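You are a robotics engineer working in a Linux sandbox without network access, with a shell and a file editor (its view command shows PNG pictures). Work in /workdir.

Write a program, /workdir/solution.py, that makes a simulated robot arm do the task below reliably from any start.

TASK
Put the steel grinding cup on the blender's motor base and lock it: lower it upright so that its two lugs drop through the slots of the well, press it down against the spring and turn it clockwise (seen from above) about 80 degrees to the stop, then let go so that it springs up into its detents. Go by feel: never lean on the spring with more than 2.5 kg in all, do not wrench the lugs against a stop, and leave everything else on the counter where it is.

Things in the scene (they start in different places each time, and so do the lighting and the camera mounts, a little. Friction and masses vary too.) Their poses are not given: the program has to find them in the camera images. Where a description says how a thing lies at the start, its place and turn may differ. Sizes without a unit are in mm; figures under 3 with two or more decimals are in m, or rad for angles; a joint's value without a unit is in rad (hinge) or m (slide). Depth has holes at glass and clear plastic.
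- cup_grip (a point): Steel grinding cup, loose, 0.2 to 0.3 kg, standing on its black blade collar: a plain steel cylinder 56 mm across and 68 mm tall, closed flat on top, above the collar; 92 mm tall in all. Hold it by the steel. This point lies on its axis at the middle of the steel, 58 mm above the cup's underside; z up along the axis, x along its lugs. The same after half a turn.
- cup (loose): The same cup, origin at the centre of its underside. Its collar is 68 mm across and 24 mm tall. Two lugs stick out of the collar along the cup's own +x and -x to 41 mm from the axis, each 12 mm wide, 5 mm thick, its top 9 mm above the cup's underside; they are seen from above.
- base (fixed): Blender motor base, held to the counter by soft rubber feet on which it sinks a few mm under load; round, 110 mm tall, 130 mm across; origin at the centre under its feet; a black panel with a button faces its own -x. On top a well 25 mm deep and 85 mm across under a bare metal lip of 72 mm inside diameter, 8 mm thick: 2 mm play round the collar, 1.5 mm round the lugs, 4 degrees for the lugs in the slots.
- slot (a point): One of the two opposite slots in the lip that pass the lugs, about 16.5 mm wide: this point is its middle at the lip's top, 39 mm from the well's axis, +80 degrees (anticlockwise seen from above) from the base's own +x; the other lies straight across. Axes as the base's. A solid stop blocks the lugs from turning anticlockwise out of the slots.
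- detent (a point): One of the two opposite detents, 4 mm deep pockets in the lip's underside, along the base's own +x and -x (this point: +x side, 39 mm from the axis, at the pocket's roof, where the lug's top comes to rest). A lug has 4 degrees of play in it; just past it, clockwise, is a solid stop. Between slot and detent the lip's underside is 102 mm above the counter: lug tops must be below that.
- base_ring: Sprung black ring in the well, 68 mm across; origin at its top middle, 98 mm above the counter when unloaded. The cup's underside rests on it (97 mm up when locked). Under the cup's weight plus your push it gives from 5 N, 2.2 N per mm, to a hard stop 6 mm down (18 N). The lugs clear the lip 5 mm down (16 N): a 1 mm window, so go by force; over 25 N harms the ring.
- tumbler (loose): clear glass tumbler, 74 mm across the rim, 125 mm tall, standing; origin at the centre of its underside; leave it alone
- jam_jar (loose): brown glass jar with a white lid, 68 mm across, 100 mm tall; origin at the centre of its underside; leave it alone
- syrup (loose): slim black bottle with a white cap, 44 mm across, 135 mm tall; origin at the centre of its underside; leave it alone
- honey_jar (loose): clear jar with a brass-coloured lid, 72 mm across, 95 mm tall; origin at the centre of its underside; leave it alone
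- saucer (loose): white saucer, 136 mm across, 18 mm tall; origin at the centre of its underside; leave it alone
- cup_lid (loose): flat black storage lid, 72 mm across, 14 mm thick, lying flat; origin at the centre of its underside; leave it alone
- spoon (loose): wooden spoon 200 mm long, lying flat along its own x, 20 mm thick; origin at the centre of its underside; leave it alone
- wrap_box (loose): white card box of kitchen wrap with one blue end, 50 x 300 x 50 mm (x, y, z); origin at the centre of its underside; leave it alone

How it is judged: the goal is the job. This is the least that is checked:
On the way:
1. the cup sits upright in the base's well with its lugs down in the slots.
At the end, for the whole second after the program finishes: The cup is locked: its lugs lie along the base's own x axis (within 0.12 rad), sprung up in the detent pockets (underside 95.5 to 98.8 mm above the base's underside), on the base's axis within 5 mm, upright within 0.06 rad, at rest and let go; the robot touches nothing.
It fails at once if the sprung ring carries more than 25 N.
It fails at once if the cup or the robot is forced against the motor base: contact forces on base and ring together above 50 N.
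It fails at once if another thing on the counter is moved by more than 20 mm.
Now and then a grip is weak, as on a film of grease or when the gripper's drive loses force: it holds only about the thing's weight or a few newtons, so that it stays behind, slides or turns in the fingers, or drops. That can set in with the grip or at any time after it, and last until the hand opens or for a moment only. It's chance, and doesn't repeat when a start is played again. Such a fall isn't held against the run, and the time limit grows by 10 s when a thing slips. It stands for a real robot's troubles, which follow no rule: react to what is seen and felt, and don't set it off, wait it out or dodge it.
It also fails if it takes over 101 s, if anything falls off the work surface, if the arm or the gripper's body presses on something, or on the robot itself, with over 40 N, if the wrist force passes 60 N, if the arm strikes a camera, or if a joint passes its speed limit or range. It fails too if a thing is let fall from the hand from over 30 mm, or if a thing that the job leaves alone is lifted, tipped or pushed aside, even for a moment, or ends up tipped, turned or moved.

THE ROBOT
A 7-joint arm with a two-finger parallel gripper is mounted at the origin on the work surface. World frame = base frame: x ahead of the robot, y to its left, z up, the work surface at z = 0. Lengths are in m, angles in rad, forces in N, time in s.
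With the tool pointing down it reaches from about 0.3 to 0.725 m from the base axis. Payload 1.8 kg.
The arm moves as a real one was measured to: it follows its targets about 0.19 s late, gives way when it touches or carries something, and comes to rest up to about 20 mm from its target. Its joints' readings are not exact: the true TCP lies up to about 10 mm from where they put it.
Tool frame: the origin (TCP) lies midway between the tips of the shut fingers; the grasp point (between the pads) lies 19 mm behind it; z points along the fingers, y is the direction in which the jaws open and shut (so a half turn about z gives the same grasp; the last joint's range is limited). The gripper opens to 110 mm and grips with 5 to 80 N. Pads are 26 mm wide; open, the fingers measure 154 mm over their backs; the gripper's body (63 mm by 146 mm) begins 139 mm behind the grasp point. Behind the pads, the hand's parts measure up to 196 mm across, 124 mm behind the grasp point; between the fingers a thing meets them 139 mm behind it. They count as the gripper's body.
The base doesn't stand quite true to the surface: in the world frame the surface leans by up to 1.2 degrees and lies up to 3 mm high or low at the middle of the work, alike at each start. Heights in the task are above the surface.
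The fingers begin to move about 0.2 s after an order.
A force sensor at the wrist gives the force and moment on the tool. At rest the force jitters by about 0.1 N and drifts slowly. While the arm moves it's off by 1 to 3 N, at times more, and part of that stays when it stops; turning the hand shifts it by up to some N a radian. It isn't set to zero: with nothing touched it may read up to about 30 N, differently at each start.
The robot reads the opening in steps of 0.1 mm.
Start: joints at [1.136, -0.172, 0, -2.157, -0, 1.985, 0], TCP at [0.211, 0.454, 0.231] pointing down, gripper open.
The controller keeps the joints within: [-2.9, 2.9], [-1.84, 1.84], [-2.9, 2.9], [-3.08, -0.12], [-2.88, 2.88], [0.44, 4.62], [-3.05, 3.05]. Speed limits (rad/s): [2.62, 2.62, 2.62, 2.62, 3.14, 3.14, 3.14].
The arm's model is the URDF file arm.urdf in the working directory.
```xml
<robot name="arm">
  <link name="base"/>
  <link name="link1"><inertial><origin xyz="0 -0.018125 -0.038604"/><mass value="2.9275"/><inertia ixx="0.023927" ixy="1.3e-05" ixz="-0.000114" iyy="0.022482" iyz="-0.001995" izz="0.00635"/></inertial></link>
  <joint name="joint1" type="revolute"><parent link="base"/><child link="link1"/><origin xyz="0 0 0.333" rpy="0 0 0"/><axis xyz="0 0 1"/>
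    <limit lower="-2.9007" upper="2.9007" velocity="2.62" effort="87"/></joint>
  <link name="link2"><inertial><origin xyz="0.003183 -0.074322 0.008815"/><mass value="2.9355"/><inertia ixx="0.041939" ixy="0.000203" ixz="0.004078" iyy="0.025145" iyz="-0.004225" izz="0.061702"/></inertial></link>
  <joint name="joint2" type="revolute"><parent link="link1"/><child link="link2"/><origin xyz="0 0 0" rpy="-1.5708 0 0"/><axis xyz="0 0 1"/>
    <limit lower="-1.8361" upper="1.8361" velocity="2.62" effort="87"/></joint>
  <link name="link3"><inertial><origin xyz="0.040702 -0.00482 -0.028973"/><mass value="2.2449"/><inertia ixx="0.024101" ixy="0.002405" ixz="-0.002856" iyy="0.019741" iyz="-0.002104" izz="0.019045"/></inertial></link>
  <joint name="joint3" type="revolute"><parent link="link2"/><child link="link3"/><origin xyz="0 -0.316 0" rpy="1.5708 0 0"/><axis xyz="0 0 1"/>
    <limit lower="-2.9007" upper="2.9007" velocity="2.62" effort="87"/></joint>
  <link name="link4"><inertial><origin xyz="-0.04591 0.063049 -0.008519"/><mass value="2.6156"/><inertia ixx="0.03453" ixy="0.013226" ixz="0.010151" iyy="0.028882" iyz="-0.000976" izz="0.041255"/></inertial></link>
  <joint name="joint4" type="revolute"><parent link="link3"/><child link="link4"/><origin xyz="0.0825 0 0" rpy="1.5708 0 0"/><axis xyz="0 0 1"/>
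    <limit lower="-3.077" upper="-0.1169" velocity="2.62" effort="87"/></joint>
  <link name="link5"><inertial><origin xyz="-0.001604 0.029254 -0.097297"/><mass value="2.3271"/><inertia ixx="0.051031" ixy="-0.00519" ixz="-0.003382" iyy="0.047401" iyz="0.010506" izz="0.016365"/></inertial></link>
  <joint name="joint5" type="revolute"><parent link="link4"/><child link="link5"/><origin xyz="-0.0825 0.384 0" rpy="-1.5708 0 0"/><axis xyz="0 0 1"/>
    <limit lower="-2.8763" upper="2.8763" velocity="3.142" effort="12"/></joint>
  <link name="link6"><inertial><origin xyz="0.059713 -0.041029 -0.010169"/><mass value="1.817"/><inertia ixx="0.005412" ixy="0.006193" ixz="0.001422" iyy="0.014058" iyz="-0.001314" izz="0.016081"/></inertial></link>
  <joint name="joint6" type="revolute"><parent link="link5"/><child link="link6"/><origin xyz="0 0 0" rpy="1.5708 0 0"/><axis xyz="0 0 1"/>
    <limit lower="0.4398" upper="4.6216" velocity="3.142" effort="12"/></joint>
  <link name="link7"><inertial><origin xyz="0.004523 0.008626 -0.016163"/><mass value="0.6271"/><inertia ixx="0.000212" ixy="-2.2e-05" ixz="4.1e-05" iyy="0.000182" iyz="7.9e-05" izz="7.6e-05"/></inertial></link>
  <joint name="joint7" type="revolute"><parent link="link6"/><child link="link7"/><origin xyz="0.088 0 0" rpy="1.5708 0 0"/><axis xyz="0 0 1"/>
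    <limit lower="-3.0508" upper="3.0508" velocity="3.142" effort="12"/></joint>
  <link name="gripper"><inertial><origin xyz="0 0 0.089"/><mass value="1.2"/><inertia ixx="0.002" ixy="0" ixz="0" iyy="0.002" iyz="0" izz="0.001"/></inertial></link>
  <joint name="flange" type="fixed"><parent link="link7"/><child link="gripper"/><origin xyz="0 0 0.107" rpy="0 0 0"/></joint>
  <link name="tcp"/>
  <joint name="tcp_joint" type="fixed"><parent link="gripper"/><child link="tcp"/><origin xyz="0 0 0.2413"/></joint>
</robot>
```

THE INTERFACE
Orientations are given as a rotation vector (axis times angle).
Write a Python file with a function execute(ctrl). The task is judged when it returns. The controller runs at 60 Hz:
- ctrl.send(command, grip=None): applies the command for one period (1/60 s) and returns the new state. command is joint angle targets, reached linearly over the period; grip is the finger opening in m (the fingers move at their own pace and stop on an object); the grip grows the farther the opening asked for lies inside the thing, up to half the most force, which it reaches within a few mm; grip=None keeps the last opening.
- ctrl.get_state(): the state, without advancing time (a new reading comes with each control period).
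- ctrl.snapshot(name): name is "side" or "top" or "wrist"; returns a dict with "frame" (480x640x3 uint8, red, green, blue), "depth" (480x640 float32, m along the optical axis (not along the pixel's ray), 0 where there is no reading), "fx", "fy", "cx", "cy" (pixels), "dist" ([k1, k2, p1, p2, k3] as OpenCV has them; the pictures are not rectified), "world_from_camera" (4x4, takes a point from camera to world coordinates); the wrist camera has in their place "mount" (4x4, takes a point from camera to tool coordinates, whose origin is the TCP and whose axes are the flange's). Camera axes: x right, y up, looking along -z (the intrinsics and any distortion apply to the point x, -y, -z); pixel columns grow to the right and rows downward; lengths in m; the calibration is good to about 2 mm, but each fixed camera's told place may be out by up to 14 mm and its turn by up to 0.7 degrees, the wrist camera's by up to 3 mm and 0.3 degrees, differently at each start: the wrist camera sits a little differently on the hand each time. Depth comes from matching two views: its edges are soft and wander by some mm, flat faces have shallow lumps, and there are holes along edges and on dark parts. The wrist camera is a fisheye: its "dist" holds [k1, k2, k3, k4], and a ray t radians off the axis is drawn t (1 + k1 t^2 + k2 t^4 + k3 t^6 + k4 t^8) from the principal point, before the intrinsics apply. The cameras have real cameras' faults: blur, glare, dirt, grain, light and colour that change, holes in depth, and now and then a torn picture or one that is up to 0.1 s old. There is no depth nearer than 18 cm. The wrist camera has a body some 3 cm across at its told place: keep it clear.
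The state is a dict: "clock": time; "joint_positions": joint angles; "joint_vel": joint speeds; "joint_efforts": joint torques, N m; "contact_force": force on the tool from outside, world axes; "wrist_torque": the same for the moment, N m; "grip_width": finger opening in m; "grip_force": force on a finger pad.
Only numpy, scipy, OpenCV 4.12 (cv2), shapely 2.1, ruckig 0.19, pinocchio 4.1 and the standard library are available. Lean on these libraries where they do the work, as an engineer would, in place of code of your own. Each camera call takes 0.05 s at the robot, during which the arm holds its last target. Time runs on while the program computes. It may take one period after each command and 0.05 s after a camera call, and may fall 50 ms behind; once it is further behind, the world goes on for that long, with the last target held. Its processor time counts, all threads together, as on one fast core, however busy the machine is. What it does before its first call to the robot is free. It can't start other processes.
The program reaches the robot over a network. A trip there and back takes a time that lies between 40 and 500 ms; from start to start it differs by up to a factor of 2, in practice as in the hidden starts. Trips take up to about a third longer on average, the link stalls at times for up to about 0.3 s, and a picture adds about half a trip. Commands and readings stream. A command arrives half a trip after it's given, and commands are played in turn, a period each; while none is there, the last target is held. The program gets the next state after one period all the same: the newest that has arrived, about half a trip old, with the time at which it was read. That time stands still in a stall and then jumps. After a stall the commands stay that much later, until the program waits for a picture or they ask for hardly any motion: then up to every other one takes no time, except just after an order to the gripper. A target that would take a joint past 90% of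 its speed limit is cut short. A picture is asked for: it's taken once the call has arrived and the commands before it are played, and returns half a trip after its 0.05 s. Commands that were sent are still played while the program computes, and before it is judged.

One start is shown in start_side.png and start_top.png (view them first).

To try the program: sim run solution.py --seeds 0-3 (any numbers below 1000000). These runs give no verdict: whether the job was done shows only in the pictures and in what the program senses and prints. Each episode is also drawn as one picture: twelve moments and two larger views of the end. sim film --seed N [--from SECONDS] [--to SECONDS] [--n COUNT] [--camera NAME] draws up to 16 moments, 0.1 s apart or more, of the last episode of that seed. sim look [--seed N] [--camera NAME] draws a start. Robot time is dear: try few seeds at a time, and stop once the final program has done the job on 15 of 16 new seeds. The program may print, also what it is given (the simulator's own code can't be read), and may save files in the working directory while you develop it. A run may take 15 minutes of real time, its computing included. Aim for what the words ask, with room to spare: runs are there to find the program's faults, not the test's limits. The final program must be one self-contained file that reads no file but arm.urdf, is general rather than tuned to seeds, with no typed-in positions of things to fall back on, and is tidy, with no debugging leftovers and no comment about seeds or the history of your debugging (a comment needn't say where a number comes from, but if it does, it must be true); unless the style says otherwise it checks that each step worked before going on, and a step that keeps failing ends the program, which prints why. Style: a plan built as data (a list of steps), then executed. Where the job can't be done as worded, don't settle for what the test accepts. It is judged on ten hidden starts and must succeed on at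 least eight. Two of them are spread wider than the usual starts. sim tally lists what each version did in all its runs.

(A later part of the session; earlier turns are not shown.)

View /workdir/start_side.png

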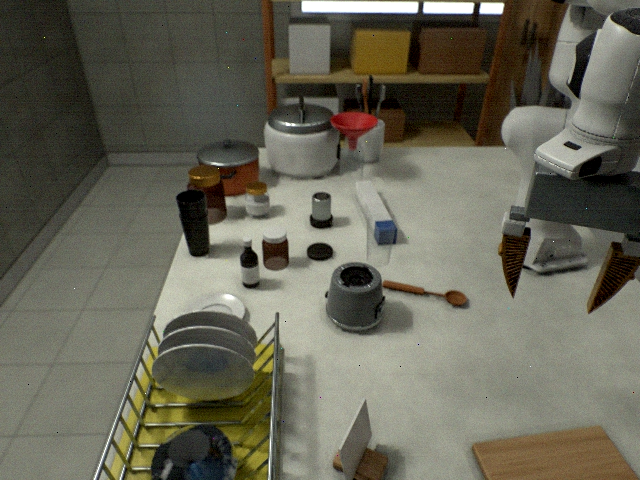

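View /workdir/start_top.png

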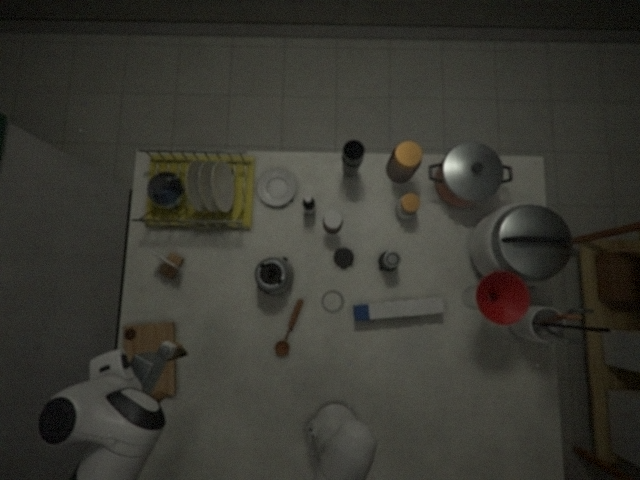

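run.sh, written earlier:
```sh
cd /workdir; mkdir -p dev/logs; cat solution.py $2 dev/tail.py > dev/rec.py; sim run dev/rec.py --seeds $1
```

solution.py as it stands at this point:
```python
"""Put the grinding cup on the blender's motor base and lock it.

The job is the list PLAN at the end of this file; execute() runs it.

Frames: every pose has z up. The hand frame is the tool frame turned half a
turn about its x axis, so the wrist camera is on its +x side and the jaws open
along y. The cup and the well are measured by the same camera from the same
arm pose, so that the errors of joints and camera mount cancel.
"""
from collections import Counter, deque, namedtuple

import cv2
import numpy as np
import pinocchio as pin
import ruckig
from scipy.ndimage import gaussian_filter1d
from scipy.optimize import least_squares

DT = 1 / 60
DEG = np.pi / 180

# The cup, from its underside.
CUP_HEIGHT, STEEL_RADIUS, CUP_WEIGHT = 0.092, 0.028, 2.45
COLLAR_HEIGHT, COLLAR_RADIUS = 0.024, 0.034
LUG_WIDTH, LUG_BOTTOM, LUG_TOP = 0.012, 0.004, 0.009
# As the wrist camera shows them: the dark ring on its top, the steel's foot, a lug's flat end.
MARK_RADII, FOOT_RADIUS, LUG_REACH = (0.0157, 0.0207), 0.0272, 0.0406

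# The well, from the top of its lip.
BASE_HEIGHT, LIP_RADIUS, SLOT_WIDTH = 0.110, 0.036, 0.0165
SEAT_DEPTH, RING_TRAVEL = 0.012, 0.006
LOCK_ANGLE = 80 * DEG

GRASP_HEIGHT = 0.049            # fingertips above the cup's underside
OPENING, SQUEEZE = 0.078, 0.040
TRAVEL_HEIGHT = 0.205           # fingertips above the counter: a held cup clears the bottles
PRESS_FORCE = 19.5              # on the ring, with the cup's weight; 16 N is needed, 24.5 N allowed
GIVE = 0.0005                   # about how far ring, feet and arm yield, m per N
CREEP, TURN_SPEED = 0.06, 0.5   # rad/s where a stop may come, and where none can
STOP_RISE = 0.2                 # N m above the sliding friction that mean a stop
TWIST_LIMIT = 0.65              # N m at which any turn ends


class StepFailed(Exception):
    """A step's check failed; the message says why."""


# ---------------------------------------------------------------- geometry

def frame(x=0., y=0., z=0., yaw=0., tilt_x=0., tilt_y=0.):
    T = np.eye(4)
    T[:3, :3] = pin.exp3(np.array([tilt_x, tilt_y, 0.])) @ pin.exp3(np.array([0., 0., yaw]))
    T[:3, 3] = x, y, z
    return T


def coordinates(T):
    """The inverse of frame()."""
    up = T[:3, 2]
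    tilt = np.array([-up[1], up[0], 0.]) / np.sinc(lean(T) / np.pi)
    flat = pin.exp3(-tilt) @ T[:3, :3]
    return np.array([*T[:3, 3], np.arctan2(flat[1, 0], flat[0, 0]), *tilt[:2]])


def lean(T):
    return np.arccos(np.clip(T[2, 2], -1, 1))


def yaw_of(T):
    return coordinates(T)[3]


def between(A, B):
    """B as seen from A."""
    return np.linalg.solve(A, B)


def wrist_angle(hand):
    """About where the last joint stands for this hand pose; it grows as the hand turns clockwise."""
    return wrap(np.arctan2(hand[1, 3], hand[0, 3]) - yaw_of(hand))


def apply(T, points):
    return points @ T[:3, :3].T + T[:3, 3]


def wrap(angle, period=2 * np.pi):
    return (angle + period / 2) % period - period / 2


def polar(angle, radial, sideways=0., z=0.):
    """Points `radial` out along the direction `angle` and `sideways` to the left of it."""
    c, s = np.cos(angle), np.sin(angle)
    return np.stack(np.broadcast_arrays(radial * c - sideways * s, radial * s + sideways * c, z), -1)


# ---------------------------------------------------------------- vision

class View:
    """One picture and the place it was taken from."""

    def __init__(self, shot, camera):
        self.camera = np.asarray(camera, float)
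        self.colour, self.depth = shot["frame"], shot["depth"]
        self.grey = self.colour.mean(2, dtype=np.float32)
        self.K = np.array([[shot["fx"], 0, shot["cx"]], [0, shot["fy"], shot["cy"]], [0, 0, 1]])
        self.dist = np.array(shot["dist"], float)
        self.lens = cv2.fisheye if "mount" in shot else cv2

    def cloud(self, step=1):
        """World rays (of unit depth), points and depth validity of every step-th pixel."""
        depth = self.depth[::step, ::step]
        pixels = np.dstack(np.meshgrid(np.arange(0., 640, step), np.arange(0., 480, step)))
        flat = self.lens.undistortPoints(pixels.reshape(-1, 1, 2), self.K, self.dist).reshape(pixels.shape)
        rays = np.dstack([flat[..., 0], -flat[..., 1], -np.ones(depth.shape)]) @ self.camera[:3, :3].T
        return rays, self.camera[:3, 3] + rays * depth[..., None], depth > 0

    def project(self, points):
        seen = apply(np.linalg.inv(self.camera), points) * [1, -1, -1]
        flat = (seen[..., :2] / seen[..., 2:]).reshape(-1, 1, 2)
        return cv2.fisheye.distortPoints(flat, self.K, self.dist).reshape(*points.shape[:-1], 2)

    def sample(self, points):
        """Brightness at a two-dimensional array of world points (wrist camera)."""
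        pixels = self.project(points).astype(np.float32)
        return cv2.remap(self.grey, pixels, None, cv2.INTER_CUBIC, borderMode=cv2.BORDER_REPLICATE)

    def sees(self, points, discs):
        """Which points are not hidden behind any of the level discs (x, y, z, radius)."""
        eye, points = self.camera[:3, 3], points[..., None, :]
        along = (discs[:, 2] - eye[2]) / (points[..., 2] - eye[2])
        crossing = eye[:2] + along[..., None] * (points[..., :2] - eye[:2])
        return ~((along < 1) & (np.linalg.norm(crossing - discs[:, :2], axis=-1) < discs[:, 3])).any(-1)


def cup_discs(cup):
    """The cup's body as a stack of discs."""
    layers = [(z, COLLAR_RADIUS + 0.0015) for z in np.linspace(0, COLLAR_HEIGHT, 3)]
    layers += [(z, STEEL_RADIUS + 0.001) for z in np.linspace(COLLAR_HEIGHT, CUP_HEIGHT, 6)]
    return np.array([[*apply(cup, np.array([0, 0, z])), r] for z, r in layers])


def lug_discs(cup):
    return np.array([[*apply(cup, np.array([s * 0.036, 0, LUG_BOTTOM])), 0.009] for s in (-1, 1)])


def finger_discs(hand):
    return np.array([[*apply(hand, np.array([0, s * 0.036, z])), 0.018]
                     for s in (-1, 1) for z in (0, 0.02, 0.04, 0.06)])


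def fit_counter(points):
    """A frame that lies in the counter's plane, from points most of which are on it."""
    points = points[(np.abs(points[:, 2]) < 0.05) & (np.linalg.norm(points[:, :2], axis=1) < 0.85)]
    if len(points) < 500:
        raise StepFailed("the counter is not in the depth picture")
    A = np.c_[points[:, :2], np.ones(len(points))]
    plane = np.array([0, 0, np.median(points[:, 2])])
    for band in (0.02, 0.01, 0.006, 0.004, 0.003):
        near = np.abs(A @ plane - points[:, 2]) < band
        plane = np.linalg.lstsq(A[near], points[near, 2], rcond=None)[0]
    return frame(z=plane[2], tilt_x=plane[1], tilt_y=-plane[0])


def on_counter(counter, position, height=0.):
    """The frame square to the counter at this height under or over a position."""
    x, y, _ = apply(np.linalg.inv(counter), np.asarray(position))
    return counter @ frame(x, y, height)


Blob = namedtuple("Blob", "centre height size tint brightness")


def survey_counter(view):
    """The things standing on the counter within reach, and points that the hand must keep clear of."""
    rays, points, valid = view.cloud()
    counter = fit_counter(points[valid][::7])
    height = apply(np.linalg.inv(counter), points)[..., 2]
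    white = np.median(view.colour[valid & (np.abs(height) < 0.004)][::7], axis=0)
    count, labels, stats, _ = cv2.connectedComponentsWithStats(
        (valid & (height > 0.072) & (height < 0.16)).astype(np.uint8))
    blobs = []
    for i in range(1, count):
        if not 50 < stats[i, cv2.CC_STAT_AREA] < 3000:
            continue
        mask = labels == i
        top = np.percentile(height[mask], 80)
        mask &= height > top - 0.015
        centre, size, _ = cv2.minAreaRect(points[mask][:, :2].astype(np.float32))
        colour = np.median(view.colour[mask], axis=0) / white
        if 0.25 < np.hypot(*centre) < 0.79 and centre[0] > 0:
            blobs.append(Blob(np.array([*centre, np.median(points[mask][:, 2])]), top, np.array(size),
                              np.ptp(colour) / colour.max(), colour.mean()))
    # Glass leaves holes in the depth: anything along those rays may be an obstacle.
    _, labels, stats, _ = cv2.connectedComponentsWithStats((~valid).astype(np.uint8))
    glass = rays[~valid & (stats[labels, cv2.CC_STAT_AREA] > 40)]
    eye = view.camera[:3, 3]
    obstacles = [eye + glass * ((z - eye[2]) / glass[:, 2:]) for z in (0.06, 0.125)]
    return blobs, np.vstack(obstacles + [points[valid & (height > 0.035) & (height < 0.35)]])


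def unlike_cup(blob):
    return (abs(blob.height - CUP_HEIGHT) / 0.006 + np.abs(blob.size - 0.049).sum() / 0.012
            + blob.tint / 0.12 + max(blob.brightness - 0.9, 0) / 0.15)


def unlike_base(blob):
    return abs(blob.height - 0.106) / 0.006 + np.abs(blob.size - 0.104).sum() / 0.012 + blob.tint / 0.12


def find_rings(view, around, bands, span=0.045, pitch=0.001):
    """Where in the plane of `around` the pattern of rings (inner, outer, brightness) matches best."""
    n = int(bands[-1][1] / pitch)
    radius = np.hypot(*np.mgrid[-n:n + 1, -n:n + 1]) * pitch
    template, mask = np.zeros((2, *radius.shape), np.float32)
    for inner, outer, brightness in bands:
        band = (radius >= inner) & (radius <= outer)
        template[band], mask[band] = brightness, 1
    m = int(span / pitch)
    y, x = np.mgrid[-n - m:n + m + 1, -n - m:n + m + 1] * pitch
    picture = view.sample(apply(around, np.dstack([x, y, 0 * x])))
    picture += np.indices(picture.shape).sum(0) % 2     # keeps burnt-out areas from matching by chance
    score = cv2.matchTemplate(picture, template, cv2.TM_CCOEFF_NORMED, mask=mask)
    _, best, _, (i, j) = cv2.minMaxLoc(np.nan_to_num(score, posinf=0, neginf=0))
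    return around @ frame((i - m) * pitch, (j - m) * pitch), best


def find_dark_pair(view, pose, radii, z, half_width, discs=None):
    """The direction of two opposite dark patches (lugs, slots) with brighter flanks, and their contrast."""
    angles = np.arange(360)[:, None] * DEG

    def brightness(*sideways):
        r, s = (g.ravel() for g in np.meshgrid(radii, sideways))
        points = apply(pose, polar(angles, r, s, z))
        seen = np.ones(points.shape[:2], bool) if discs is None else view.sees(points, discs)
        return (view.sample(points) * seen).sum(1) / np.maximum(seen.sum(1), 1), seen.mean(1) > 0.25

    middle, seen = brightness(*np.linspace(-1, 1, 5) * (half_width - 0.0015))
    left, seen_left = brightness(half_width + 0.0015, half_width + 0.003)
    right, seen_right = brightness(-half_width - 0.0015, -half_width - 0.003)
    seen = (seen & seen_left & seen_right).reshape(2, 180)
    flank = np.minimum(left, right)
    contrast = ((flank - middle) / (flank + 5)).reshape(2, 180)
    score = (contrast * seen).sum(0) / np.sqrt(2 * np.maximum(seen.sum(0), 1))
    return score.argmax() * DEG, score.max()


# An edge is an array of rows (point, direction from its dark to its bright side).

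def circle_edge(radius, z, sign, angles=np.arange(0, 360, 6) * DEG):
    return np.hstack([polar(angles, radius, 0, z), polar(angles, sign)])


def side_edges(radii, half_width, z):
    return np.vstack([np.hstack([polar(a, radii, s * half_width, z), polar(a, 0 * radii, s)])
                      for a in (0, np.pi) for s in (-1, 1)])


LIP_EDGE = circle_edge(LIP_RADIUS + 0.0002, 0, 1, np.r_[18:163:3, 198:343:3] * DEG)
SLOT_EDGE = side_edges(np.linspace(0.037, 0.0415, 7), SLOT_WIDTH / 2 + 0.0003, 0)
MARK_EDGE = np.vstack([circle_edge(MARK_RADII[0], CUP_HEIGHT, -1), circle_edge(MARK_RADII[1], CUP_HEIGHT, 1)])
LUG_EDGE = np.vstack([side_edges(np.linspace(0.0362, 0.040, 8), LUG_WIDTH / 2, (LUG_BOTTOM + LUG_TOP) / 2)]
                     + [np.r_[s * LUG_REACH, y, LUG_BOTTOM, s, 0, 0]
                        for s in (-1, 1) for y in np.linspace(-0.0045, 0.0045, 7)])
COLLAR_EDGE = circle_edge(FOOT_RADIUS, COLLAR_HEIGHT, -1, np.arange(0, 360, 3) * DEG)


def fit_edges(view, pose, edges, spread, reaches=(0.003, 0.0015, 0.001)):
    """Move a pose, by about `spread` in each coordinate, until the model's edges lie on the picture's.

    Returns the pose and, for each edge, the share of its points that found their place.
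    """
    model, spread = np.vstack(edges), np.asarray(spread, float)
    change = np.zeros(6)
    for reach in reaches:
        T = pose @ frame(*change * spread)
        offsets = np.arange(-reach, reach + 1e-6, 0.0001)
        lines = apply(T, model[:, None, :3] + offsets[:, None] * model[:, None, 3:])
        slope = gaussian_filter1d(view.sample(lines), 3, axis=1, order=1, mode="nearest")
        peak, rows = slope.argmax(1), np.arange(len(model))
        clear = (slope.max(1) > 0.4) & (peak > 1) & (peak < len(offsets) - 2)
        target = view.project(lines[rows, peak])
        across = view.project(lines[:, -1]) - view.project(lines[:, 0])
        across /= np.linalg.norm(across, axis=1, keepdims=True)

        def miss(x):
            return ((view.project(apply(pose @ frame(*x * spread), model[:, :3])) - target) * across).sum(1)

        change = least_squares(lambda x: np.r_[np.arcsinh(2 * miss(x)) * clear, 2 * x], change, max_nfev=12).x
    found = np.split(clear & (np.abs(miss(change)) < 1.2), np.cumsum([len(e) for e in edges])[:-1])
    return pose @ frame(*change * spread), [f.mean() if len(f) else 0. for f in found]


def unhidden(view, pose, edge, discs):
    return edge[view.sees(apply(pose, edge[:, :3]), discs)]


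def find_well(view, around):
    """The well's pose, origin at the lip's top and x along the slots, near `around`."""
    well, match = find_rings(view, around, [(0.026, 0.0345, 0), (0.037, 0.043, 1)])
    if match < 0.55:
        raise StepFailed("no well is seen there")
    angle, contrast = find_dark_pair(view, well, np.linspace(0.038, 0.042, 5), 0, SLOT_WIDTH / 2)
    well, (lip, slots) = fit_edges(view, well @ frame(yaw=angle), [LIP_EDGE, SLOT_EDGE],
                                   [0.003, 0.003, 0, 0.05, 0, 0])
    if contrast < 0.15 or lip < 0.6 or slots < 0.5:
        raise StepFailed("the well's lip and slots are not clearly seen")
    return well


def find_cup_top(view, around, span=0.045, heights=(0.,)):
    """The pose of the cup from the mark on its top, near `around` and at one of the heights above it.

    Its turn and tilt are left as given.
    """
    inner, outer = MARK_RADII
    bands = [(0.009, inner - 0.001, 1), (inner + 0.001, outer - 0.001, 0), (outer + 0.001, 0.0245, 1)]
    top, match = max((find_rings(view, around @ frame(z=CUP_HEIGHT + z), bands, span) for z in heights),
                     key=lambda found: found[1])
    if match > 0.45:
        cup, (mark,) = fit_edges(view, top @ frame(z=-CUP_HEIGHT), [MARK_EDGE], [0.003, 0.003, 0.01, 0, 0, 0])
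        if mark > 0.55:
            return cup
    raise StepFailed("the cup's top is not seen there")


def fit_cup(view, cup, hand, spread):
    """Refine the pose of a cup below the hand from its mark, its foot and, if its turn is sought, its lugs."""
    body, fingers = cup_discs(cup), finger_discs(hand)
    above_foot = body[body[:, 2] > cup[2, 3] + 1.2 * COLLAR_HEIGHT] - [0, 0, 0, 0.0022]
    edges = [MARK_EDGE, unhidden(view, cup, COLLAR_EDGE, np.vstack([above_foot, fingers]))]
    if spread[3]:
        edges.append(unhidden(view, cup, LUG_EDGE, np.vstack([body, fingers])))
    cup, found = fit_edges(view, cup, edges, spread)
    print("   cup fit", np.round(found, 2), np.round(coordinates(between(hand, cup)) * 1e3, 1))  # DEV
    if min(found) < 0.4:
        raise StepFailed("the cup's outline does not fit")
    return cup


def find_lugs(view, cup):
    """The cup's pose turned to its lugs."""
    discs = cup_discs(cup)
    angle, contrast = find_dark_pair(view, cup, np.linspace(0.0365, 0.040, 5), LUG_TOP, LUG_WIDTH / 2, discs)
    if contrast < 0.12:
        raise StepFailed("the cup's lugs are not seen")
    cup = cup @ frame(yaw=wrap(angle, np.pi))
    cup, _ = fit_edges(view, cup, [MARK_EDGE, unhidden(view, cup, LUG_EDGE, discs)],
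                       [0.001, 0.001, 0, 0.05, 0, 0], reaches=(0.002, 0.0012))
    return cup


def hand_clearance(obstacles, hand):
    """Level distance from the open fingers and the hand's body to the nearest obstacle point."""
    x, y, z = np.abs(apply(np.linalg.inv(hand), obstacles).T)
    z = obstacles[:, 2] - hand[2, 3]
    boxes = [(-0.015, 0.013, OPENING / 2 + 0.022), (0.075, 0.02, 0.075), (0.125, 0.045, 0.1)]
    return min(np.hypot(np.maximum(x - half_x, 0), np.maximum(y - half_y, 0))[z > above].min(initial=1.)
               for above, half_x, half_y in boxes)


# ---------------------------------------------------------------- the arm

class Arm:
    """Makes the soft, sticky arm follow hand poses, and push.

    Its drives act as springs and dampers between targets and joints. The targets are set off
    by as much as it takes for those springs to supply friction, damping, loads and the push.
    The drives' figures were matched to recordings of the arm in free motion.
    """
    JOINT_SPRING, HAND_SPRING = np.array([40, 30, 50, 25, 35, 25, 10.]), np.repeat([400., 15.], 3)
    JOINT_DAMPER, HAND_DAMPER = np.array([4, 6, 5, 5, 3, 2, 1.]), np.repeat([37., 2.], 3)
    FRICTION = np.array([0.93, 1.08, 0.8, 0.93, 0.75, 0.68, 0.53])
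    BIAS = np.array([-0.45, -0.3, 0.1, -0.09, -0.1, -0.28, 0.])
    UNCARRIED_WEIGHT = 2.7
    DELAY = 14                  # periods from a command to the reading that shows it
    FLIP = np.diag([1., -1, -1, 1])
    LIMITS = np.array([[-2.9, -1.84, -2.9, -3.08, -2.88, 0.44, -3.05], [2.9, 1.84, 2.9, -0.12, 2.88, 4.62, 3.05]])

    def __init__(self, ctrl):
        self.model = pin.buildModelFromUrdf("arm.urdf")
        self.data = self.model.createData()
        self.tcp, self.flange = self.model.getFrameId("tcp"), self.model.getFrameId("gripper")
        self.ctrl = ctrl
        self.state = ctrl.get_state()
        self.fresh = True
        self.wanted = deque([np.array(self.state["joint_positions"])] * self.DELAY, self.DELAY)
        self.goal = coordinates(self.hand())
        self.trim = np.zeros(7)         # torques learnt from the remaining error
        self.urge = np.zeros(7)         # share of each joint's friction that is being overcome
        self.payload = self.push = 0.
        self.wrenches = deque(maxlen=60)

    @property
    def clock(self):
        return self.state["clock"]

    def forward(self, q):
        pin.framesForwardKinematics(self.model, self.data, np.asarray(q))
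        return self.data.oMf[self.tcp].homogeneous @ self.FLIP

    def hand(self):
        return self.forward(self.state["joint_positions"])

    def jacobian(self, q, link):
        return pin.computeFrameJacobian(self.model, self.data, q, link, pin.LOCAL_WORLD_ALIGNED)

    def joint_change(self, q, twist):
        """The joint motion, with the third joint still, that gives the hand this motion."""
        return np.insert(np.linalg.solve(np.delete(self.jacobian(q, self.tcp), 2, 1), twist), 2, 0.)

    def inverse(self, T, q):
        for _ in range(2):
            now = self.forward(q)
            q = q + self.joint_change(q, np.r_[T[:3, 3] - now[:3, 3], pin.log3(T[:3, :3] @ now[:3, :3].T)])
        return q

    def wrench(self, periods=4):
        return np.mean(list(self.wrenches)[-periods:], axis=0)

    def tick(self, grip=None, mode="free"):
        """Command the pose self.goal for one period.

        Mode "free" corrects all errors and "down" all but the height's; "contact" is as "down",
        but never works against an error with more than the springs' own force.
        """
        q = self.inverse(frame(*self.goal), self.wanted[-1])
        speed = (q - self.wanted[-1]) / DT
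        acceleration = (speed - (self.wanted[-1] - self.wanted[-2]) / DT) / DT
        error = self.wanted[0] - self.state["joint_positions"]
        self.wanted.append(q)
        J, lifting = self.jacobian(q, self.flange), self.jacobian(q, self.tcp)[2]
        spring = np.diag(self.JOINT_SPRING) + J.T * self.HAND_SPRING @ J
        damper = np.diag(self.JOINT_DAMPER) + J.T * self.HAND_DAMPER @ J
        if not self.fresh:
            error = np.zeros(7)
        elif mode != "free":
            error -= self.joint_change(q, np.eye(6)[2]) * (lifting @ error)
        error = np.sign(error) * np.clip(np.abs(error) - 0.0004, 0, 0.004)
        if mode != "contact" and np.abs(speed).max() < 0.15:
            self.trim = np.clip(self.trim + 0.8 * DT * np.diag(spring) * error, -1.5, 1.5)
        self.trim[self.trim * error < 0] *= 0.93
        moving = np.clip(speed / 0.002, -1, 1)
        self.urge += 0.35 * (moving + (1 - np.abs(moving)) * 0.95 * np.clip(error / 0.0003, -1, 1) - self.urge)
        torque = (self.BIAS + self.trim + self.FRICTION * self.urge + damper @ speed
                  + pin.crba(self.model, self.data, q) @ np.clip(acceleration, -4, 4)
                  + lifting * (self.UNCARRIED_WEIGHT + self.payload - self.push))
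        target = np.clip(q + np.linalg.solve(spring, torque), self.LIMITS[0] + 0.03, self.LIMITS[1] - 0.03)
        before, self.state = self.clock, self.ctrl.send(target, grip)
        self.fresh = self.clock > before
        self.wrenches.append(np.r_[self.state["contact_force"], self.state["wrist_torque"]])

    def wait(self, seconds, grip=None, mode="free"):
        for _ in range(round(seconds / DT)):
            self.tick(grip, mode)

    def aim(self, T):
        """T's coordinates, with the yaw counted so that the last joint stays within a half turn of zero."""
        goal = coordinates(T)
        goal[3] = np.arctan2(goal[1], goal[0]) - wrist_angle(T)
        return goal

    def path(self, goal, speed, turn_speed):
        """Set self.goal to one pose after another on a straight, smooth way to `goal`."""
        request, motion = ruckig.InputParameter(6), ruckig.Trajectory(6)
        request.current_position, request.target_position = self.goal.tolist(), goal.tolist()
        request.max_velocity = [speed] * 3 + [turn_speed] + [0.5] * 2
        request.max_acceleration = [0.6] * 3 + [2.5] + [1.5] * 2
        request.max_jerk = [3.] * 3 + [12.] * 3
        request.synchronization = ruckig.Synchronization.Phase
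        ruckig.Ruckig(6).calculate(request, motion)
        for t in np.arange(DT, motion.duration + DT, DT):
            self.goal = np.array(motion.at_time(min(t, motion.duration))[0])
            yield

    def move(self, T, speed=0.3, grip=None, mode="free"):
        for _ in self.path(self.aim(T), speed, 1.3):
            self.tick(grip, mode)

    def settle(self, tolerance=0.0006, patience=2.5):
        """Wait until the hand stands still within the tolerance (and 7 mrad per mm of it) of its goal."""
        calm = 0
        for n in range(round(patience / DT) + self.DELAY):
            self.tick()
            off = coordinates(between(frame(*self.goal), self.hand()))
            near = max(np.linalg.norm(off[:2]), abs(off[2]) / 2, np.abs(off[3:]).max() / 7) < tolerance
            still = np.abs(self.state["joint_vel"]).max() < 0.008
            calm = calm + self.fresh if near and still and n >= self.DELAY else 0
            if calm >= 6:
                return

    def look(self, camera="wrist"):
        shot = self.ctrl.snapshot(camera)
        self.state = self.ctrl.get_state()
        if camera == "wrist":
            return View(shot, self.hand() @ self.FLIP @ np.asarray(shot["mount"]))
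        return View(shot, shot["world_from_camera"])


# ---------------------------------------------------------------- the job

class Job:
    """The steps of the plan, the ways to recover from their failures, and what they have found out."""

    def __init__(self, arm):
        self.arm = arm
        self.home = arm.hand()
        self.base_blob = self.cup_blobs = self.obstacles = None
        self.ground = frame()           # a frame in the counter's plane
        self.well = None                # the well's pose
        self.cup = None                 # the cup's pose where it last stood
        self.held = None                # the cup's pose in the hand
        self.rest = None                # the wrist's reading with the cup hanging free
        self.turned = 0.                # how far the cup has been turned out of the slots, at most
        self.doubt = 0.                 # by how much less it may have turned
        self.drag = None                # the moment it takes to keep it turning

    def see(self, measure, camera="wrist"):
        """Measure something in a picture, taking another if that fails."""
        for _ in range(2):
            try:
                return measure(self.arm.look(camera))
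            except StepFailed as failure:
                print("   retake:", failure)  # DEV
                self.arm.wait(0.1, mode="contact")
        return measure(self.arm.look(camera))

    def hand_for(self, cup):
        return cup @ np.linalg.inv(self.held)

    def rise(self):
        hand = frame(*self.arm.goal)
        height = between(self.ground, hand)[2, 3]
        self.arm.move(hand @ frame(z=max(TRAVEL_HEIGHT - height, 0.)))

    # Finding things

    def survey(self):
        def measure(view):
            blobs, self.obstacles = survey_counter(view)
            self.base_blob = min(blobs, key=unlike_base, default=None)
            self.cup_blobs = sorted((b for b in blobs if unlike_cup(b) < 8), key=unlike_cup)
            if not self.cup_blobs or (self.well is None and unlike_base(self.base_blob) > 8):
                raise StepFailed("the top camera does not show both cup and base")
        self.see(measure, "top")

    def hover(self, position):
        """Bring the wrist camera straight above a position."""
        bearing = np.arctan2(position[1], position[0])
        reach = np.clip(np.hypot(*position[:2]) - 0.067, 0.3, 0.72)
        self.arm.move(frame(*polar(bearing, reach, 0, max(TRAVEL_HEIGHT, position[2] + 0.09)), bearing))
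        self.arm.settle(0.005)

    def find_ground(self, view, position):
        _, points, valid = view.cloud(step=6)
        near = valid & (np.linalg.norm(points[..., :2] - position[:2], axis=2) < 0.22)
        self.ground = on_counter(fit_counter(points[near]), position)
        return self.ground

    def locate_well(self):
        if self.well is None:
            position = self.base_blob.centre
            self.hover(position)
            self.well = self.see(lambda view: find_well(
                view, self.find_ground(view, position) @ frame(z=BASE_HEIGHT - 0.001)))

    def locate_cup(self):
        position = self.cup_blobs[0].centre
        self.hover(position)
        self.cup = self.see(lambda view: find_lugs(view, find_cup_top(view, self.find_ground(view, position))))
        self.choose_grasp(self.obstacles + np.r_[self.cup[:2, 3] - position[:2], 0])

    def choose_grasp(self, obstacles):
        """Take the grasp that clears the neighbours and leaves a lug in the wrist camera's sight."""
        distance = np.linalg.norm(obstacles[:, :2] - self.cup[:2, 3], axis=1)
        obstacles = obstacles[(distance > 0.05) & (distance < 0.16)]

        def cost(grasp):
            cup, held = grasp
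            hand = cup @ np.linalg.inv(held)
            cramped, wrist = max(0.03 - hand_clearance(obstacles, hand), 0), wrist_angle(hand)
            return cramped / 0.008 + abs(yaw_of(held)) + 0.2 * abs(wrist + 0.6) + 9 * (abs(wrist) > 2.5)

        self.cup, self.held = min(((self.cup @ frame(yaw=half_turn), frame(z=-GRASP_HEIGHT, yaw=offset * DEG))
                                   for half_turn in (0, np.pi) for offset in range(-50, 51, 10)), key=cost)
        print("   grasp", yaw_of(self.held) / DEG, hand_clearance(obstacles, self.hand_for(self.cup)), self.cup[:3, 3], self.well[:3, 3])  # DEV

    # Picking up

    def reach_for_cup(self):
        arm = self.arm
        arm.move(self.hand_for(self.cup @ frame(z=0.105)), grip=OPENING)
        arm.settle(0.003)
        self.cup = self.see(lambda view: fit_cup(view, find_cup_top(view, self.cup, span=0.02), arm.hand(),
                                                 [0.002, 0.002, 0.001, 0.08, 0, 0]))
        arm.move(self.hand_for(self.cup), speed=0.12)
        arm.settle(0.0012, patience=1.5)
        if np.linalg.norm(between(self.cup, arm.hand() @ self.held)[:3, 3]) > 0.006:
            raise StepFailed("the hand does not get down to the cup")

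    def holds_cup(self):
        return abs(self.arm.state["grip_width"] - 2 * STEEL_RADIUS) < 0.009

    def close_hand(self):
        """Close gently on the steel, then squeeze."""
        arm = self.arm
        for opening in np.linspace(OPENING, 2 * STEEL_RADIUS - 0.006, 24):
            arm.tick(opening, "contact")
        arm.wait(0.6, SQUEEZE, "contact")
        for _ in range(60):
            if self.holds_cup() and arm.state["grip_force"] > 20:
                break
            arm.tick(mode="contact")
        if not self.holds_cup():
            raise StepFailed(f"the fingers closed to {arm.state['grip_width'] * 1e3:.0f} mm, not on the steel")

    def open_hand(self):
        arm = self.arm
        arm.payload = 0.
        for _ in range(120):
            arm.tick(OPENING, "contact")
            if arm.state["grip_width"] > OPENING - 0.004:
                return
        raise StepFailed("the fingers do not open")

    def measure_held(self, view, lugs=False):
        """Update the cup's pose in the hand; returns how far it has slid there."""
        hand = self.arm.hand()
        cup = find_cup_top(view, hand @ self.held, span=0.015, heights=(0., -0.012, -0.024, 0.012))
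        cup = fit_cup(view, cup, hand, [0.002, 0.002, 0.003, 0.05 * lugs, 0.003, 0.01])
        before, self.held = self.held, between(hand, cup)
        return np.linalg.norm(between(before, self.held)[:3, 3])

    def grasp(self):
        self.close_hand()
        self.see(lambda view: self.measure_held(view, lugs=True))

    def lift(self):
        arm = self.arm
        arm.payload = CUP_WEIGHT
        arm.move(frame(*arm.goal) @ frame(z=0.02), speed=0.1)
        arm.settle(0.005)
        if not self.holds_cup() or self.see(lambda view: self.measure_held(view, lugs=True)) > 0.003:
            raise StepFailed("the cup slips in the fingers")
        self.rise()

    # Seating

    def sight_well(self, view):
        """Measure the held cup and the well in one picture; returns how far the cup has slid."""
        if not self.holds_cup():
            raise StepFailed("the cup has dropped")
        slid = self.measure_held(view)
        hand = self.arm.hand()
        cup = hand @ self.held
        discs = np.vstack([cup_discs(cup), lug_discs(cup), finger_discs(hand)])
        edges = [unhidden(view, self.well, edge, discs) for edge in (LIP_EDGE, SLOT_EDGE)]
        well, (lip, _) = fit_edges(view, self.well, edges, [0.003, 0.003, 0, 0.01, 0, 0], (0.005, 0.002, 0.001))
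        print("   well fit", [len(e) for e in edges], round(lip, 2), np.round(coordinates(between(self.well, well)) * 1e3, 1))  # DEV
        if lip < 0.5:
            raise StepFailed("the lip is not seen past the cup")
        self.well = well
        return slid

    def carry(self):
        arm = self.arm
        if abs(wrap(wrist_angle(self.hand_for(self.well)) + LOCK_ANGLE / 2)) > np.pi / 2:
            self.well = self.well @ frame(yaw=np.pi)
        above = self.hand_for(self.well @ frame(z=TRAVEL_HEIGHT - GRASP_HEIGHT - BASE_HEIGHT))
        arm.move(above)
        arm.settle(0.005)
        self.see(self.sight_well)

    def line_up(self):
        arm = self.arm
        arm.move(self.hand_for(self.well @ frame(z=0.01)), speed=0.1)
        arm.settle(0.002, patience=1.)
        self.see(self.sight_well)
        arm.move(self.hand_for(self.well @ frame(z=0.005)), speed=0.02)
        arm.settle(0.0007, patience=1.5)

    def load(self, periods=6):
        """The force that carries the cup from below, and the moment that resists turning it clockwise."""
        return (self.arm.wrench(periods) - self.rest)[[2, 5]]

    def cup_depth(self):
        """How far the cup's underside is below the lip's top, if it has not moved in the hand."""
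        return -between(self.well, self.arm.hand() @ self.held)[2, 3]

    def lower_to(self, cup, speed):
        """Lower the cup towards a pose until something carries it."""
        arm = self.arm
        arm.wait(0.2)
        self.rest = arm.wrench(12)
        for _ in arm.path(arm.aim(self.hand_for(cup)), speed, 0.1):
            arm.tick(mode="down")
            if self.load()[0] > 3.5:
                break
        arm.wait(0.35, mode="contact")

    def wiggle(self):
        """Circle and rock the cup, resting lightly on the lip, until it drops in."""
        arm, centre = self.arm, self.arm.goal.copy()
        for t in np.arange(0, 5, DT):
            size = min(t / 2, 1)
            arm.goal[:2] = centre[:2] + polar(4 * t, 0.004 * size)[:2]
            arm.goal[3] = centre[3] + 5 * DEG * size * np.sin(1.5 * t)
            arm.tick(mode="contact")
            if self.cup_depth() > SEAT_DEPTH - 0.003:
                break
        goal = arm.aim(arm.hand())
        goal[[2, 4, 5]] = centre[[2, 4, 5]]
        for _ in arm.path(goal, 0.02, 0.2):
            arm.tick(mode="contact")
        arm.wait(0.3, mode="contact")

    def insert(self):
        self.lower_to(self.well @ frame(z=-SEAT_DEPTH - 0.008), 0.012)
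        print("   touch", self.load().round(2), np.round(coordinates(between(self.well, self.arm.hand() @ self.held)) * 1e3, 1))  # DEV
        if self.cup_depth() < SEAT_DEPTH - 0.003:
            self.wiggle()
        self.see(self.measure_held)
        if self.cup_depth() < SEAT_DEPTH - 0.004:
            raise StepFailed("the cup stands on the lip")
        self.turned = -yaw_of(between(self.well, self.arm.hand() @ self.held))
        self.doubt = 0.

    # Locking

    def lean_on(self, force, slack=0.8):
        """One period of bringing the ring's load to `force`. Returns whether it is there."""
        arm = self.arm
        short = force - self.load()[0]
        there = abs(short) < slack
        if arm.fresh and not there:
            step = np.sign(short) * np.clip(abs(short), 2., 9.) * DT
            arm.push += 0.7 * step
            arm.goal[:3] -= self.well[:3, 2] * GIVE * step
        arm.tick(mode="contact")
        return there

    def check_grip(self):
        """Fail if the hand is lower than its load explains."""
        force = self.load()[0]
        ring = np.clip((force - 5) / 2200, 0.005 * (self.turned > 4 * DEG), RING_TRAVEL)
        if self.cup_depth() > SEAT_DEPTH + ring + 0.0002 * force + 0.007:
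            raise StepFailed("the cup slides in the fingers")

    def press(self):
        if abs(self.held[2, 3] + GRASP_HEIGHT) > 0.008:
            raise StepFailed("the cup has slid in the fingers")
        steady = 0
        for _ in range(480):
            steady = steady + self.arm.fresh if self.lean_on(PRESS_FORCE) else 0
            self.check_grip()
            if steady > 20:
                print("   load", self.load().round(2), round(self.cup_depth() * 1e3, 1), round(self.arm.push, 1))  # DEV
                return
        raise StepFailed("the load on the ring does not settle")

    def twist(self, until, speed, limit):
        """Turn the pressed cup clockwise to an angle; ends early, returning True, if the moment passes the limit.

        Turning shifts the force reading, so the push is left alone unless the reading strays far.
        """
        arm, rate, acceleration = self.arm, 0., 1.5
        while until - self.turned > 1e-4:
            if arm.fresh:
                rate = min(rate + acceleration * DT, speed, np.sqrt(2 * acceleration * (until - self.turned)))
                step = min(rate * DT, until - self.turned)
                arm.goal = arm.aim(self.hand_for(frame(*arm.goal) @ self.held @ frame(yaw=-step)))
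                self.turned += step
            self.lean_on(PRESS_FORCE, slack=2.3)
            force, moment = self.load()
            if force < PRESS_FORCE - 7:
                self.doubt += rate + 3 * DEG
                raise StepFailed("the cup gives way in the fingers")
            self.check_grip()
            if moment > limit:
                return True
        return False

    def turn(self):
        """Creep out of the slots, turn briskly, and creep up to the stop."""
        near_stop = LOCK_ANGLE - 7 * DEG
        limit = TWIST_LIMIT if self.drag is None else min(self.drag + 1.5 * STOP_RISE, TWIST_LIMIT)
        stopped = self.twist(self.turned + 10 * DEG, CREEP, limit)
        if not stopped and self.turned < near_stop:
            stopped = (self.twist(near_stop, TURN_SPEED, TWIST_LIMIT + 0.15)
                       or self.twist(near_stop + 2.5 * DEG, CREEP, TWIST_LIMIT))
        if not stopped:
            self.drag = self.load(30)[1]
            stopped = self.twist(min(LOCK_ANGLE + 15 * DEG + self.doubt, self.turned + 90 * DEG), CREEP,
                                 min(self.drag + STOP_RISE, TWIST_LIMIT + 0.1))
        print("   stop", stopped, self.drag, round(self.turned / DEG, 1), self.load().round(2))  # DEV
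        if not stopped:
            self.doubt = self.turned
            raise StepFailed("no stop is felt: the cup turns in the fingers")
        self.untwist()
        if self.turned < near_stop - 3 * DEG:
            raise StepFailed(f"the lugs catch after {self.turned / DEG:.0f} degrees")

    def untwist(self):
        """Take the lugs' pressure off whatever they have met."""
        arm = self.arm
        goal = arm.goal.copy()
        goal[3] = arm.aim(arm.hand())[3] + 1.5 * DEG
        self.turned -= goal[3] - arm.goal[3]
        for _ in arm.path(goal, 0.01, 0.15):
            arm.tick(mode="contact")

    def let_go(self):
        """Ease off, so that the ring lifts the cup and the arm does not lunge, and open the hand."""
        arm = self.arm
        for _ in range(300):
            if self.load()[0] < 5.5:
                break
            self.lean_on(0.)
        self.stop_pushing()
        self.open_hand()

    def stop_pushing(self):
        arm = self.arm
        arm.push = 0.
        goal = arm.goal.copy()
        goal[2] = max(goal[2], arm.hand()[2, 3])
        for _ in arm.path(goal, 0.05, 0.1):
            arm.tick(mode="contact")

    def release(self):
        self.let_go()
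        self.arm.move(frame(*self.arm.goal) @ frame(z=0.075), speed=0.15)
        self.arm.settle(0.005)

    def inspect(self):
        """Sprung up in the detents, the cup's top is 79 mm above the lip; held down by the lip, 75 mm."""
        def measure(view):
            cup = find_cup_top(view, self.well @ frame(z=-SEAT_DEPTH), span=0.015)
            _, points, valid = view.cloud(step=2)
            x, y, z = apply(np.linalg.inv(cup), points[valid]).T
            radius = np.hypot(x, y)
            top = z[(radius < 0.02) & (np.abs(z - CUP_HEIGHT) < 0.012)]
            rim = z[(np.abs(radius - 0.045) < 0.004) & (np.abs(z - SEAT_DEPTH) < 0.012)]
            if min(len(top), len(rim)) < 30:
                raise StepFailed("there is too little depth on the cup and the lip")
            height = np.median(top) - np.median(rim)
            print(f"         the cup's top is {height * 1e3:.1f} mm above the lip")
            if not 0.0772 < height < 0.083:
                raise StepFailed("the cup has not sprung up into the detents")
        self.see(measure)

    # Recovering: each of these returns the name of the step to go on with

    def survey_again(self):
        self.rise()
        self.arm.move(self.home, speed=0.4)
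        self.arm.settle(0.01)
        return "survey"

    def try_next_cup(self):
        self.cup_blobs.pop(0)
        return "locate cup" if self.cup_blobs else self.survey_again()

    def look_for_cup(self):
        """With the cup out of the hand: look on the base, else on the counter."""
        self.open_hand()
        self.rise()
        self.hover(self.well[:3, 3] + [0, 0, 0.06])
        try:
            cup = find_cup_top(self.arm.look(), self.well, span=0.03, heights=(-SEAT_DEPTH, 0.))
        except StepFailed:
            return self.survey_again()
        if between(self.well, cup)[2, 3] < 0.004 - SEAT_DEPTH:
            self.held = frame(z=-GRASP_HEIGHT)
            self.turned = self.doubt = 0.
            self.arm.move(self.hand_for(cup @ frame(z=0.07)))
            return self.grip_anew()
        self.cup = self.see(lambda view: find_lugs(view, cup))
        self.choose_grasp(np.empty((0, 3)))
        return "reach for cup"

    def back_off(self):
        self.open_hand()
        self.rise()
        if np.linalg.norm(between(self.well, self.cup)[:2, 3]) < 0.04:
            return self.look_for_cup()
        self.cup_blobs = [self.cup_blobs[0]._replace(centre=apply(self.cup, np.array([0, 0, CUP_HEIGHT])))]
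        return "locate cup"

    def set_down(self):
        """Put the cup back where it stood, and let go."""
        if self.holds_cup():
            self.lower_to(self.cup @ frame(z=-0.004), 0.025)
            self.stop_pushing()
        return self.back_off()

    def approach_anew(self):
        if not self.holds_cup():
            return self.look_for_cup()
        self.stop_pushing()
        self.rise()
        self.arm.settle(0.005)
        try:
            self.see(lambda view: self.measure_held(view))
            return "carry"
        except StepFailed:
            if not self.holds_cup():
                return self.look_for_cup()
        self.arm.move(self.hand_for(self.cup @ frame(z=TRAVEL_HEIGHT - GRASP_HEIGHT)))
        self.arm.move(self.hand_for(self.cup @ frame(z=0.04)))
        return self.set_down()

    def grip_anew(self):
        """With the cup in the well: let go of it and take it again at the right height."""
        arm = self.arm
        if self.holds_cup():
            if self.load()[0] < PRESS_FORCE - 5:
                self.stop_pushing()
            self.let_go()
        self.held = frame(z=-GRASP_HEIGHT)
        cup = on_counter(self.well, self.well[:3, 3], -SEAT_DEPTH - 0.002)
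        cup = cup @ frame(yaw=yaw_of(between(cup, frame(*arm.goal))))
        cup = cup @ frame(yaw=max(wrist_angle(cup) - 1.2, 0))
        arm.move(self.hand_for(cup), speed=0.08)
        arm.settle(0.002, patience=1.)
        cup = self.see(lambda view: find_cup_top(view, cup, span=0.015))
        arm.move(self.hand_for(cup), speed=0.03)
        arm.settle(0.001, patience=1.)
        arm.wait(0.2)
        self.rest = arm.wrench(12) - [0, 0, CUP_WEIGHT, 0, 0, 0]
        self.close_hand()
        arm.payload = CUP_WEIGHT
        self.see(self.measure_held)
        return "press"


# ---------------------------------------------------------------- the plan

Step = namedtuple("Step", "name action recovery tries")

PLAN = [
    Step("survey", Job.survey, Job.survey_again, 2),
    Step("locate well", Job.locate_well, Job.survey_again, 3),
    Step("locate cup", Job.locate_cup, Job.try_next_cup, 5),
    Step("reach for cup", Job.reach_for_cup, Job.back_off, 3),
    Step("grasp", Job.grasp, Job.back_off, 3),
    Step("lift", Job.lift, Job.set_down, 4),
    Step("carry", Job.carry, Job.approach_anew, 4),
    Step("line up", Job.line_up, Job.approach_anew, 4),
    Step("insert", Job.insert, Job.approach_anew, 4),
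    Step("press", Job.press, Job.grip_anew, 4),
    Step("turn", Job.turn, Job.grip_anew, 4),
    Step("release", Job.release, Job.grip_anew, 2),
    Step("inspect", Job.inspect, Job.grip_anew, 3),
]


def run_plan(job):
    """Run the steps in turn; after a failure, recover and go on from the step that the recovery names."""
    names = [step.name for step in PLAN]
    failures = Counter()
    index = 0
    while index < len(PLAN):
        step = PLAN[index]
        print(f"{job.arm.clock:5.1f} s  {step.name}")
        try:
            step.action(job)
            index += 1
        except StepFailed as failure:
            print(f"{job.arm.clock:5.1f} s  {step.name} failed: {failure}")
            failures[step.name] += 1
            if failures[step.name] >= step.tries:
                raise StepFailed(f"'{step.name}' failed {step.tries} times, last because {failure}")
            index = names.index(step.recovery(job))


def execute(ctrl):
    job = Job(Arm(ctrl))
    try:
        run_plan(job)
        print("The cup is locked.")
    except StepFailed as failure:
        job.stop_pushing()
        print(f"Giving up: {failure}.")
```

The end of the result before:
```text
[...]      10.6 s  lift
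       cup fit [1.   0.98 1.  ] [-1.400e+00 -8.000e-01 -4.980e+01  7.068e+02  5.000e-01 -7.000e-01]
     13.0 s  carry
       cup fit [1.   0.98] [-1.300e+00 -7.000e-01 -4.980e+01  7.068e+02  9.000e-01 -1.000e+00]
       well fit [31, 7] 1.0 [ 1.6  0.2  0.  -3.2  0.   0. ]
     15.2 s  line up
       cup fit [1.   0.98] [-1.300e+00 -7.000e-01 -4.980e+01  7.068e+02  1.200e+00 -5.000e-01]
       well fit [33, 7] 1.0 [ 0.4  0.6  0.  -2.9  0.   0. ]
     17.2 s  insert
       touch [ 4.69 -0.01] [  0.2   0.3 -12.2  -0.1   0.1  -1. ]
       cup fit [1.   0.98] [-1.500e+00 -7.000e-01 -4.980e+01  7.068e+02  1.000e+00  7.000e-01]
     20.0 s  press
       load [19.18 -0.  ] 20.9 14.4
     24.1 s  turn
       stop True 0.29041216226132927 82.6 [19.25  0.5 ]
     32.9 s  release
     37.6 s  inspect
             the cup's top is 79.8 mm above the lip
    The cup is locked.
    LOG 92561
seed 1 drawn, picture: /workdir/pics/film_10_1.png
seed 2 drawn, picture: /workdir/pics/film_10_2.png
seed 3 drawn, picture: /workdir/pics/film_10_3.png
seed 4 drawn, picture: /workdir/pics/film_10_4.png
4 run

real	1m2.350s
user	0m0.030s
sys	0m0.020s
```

```bash
cd /workdir && python3 - <<'E'
s=open('solution.py').read()
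a="""        cup = fit_cup(view, cup, hand, [0.002, 0.002, 0.003, 0.05 * lugs, 0.003, 0.01])
        before, self.held = self.held, between(hand, cup)
        return np.linalg.norm(between(before, self.held)[:3, 3])
"""
assert a in s
s=s.replace(a,"""        slid = np.linalg.norm(between(hand @ self.held, cup)[:3, 3])
        if lugs or slid > 0.001:
            self.held = between(hand, fit_cup(view, cup, hand, [0.002, 0.002, 0.003, 0.05 * lugs, 0.003, 0.01]))
        return slid
""")
s=s.replace("DT = 1 / 60","np.set_printoptions(suppress=True)  # DEV\nDT = 1 / 60")
open('solution.py','w').write(s)
E
bash dev/run.sh 5-12 > dev/o1.txt; grep -vE " s  [a-z ]+$|cup fit|drawn|printed" dev/o1.txt
```

```text
seed 5: ran (40.63 s, 0.32 s of it while the program computed)
  peaks (forces smoothed over 0.04 s; joint_speed as a share of its limit): {'wrist_N': 19.66, 'joint_speed': 0.36}
       grasp -29.999999999999996 0.03234823101992509 [0.64111692 0.24733847 0.00955925] [ 0.45346567 -0.20896672  0.11216963]
       well fit [32, 7] 1.0 [-0.6 -1.6  0.   4.2 -0.  -0. ]
       well fit [34, 7] 1.0 [-0.6  0.4  0.   6.8 -0.  -0. ]
       touch [4.95 0.  ] [  0.1   0.  -13.4   0.1   0.4  -0.8]
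       load [19.08  0.01] 21.8 14.1
       stop True 0.3019127992388134 83.7 [21.11  0.5 ]
             the cup's top is 79.6 mm above the lip
    The cup is locked.
    LOG 98992
seed 6: ran (42.19 s, 0.29 s of it while the program computed)
  peaks (forces smoothed over 0.04 s; joint_speed as a share of its limit): {'wrist_N': 16.46, 'joint_speed': 0.54}
       grasp 10.0 0.0257551929053291 [0.59212117 0.09902261 0.00975758] [ 0.62931745 -0.12588038  0.1165594 ]
       well fit [36, 12] 1.0 [ 2.  -1.4  0.   2.   0.   0. ]
       well fit [31, 8] 0.97 [ 1.1  0.4  0.  -3.9  0.   0. ]
       touch [ 5.5  -0.01] [  0.2   0.6 -12.1  -0.7  -0.1  -0.9]
       load [19.12  0.01] 20.3 13.6
       stop True 0.010186201685709924 84.5 [18.93  0.21]
             the cup's top is 80.2 mm above the lip
    The cup is locked.
    LOG 67058
seed 7: ran (41.43 s, 0.47 s of it while the program computed)
  peaks (forces smoothed over 0.04 s; joint_speed as a share of its limit): {'wrist_N': 17.11, 'joint_speed': 0.42}
       grasp 0.0 0.0637555524315779 [ 0.56966549 -0.08224616  0.00541678] [0.56051644 0.14239152 0.11781771]
       well fit [34, 13] 1.0 [0.8 0.1 0.  0.9 0.  0. ]
       well fit [35, 9] 1.0 [ 0.6  0.8  0.  -5.2  0.   0. ]
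       touch [5.05 0.01] [ -0.5   0.3 -11.8   0.2  -0.3  -0.3]
       load [19.29  0.03] 24.6 15.8
       stop True 0.19055018996335849 85.1 [19.49  0.4 ]
             the cup's top is 80.2 mm above the lip
    The cup is locked.
    LOG 52848
seed 8: ran (41.84 s, 0.53 s of it while the program computed)
  peaks (forces smoothed over 0.04 s; joint_speed as a share of its limit): {'wrist_N': 16.67, 'joint_speed': 0.38}
       grasp 50.0 0.0309605691165072 [0.58339771 0.13612647 0.00928056] [ 0.53789129 -0.14580674  0.11460892]
       well fit [36, 7] 1.0 [ 0.7 -1.2  0.  -5.4  0.   0. ]
       well fit [34, 7] 1.0 [ 1.1  0.   0.  -4.9  0.   0. ]
       touch [5.11 0.  ] [  0.3   0.8 -12.6  -0.1  -0.1  -0.4]
       load [19.17 -0.01] 20.8 13.7
       stop True 0.2909053772949112 81.8 [18.97  0.5 ]
             the cup's top is 79.9 mm above the lip
    The cup is locked.
    LOG 16320
seed 9: ran (42.11 s, 0.17 s of it while the program computed)
  peaks (forces smoothed over 0.04 s; joint_speed as a share of its limit): {'wrist_N': 16.71, 'joint_speed': 0.42}
       grasp 0.0 0.12968463969461821 [ 0.61276909 -0.30481344  0.00489742] [0.51412447 0.30800623 0.122583  ]
       well fit [36, 14] 1.0 [ 3.  -0.4  0.  -0.6  0.   0. ]
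       well fit [34, 10] 1.0 [ 0.9  0.7  0.  -0.5  0.   0. ]
       touch [4.44 0.01] [ -0.2   0.8 -13.8  -0.1   1.7   0.3]
       load [19.02  0.02] 22.4 14.5
       stop True 0.32904452680505436 84.4 [18.72  0.54]
             the cup's top is 79.7 mm above the lip
    The cup is locked.
    LOG 5224
seed 10: ran (39.9 s, 0.17 s of it while the program computed)
  peaks (forces smoothed over 0.04 s; joint_speed as a share of its limit): {'wrist_N': 16.41, 'joint_speed': 0.46}
       grasp 10.0 0.031363847272185566 [0.5898459  0.06815209 0.00566074] [ 0.66260917 -0.13606883  0.11288235]
       well fit [34, 11] 1.0 [-0.2  0.2  0.   1.6  0.   0. ]
       well fit [35, 9] 1.0 [ 0.3  0.4  0.  -4.8  0.   0. ]
       touch [ 4.32 -0.01] [  0.    0.3 -11.5  -0.5   0.1  -0.9]
       load [19.05 -0.01] 20.2 14.6
       stop True -0.13868260307292157 83.3 [18.97  0.06]
             the cup's top is 80.2 mm above the lip
    The cup is locked.
    LOG 72659
seed 11: ran (41.77 s, 0.18 s of it while the program computed)
  peaks (forces smoothed over 0.04 s; joint_speed as a share of its limit): {'wrist_N': 18.07, 'joint_speed': 0.49}
       grasp 0.0 0.07037023364533665 [0.41610213 0.14059621 0.00607185] [ 0.53277305 -0.26760545  0.11061841]
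       well fit [38, 14] 1.0 [ 2.3 -3.2  0.   0.9  0.   0. ]
       well fit [35, 10] 1.0 [ 0.9  0.6 -0.  -5.7  0.   0. ]
       touch [4.95 0.02] [ -0.3   0.9 -11.1  -0.    0.8   0.6]
       load [19.27  0.01] 19.8 14.5
       stop True 0.268052975325483 84.7 [19.61  0.48]
             the cup's top is 80.1 mm above the lip
    The cup is locked.
    LOG 10618
seed 12: ran (40.2 s, 0.18 s of it while the program computed)
  peaks (forces smoothed over 0.04 s; joint_speed as a share of its limit): {'wrist_N': 17.05, 'joint_speed': 0.41}
       grasp 0.0 0.03714705759324616 [ 0.59084472 -0.12237196  0.00723415] [0.48087673 0.2896293  0.12215161]
       well fit [34, 12] 1.0 [ 0.7  1.1 -0.  -0.7 -0.  -0. ]
       well fit [33, 8] 1.0 [ 0.4  0.7 -0.  -5.4  0.   0. ]
       touch [4.76 0.  ] [ -0.2  -0.1 -12.9  -0.9   0.4  -0.5]
       load [19.05  0.02] 21.5 14.5
       stop True 0.45451994839647747 84.5 [18.6   0.66]
             the cup's top is 79.9 mm above the lip
    The cup is locked.
    LOG 90696
8 run
```

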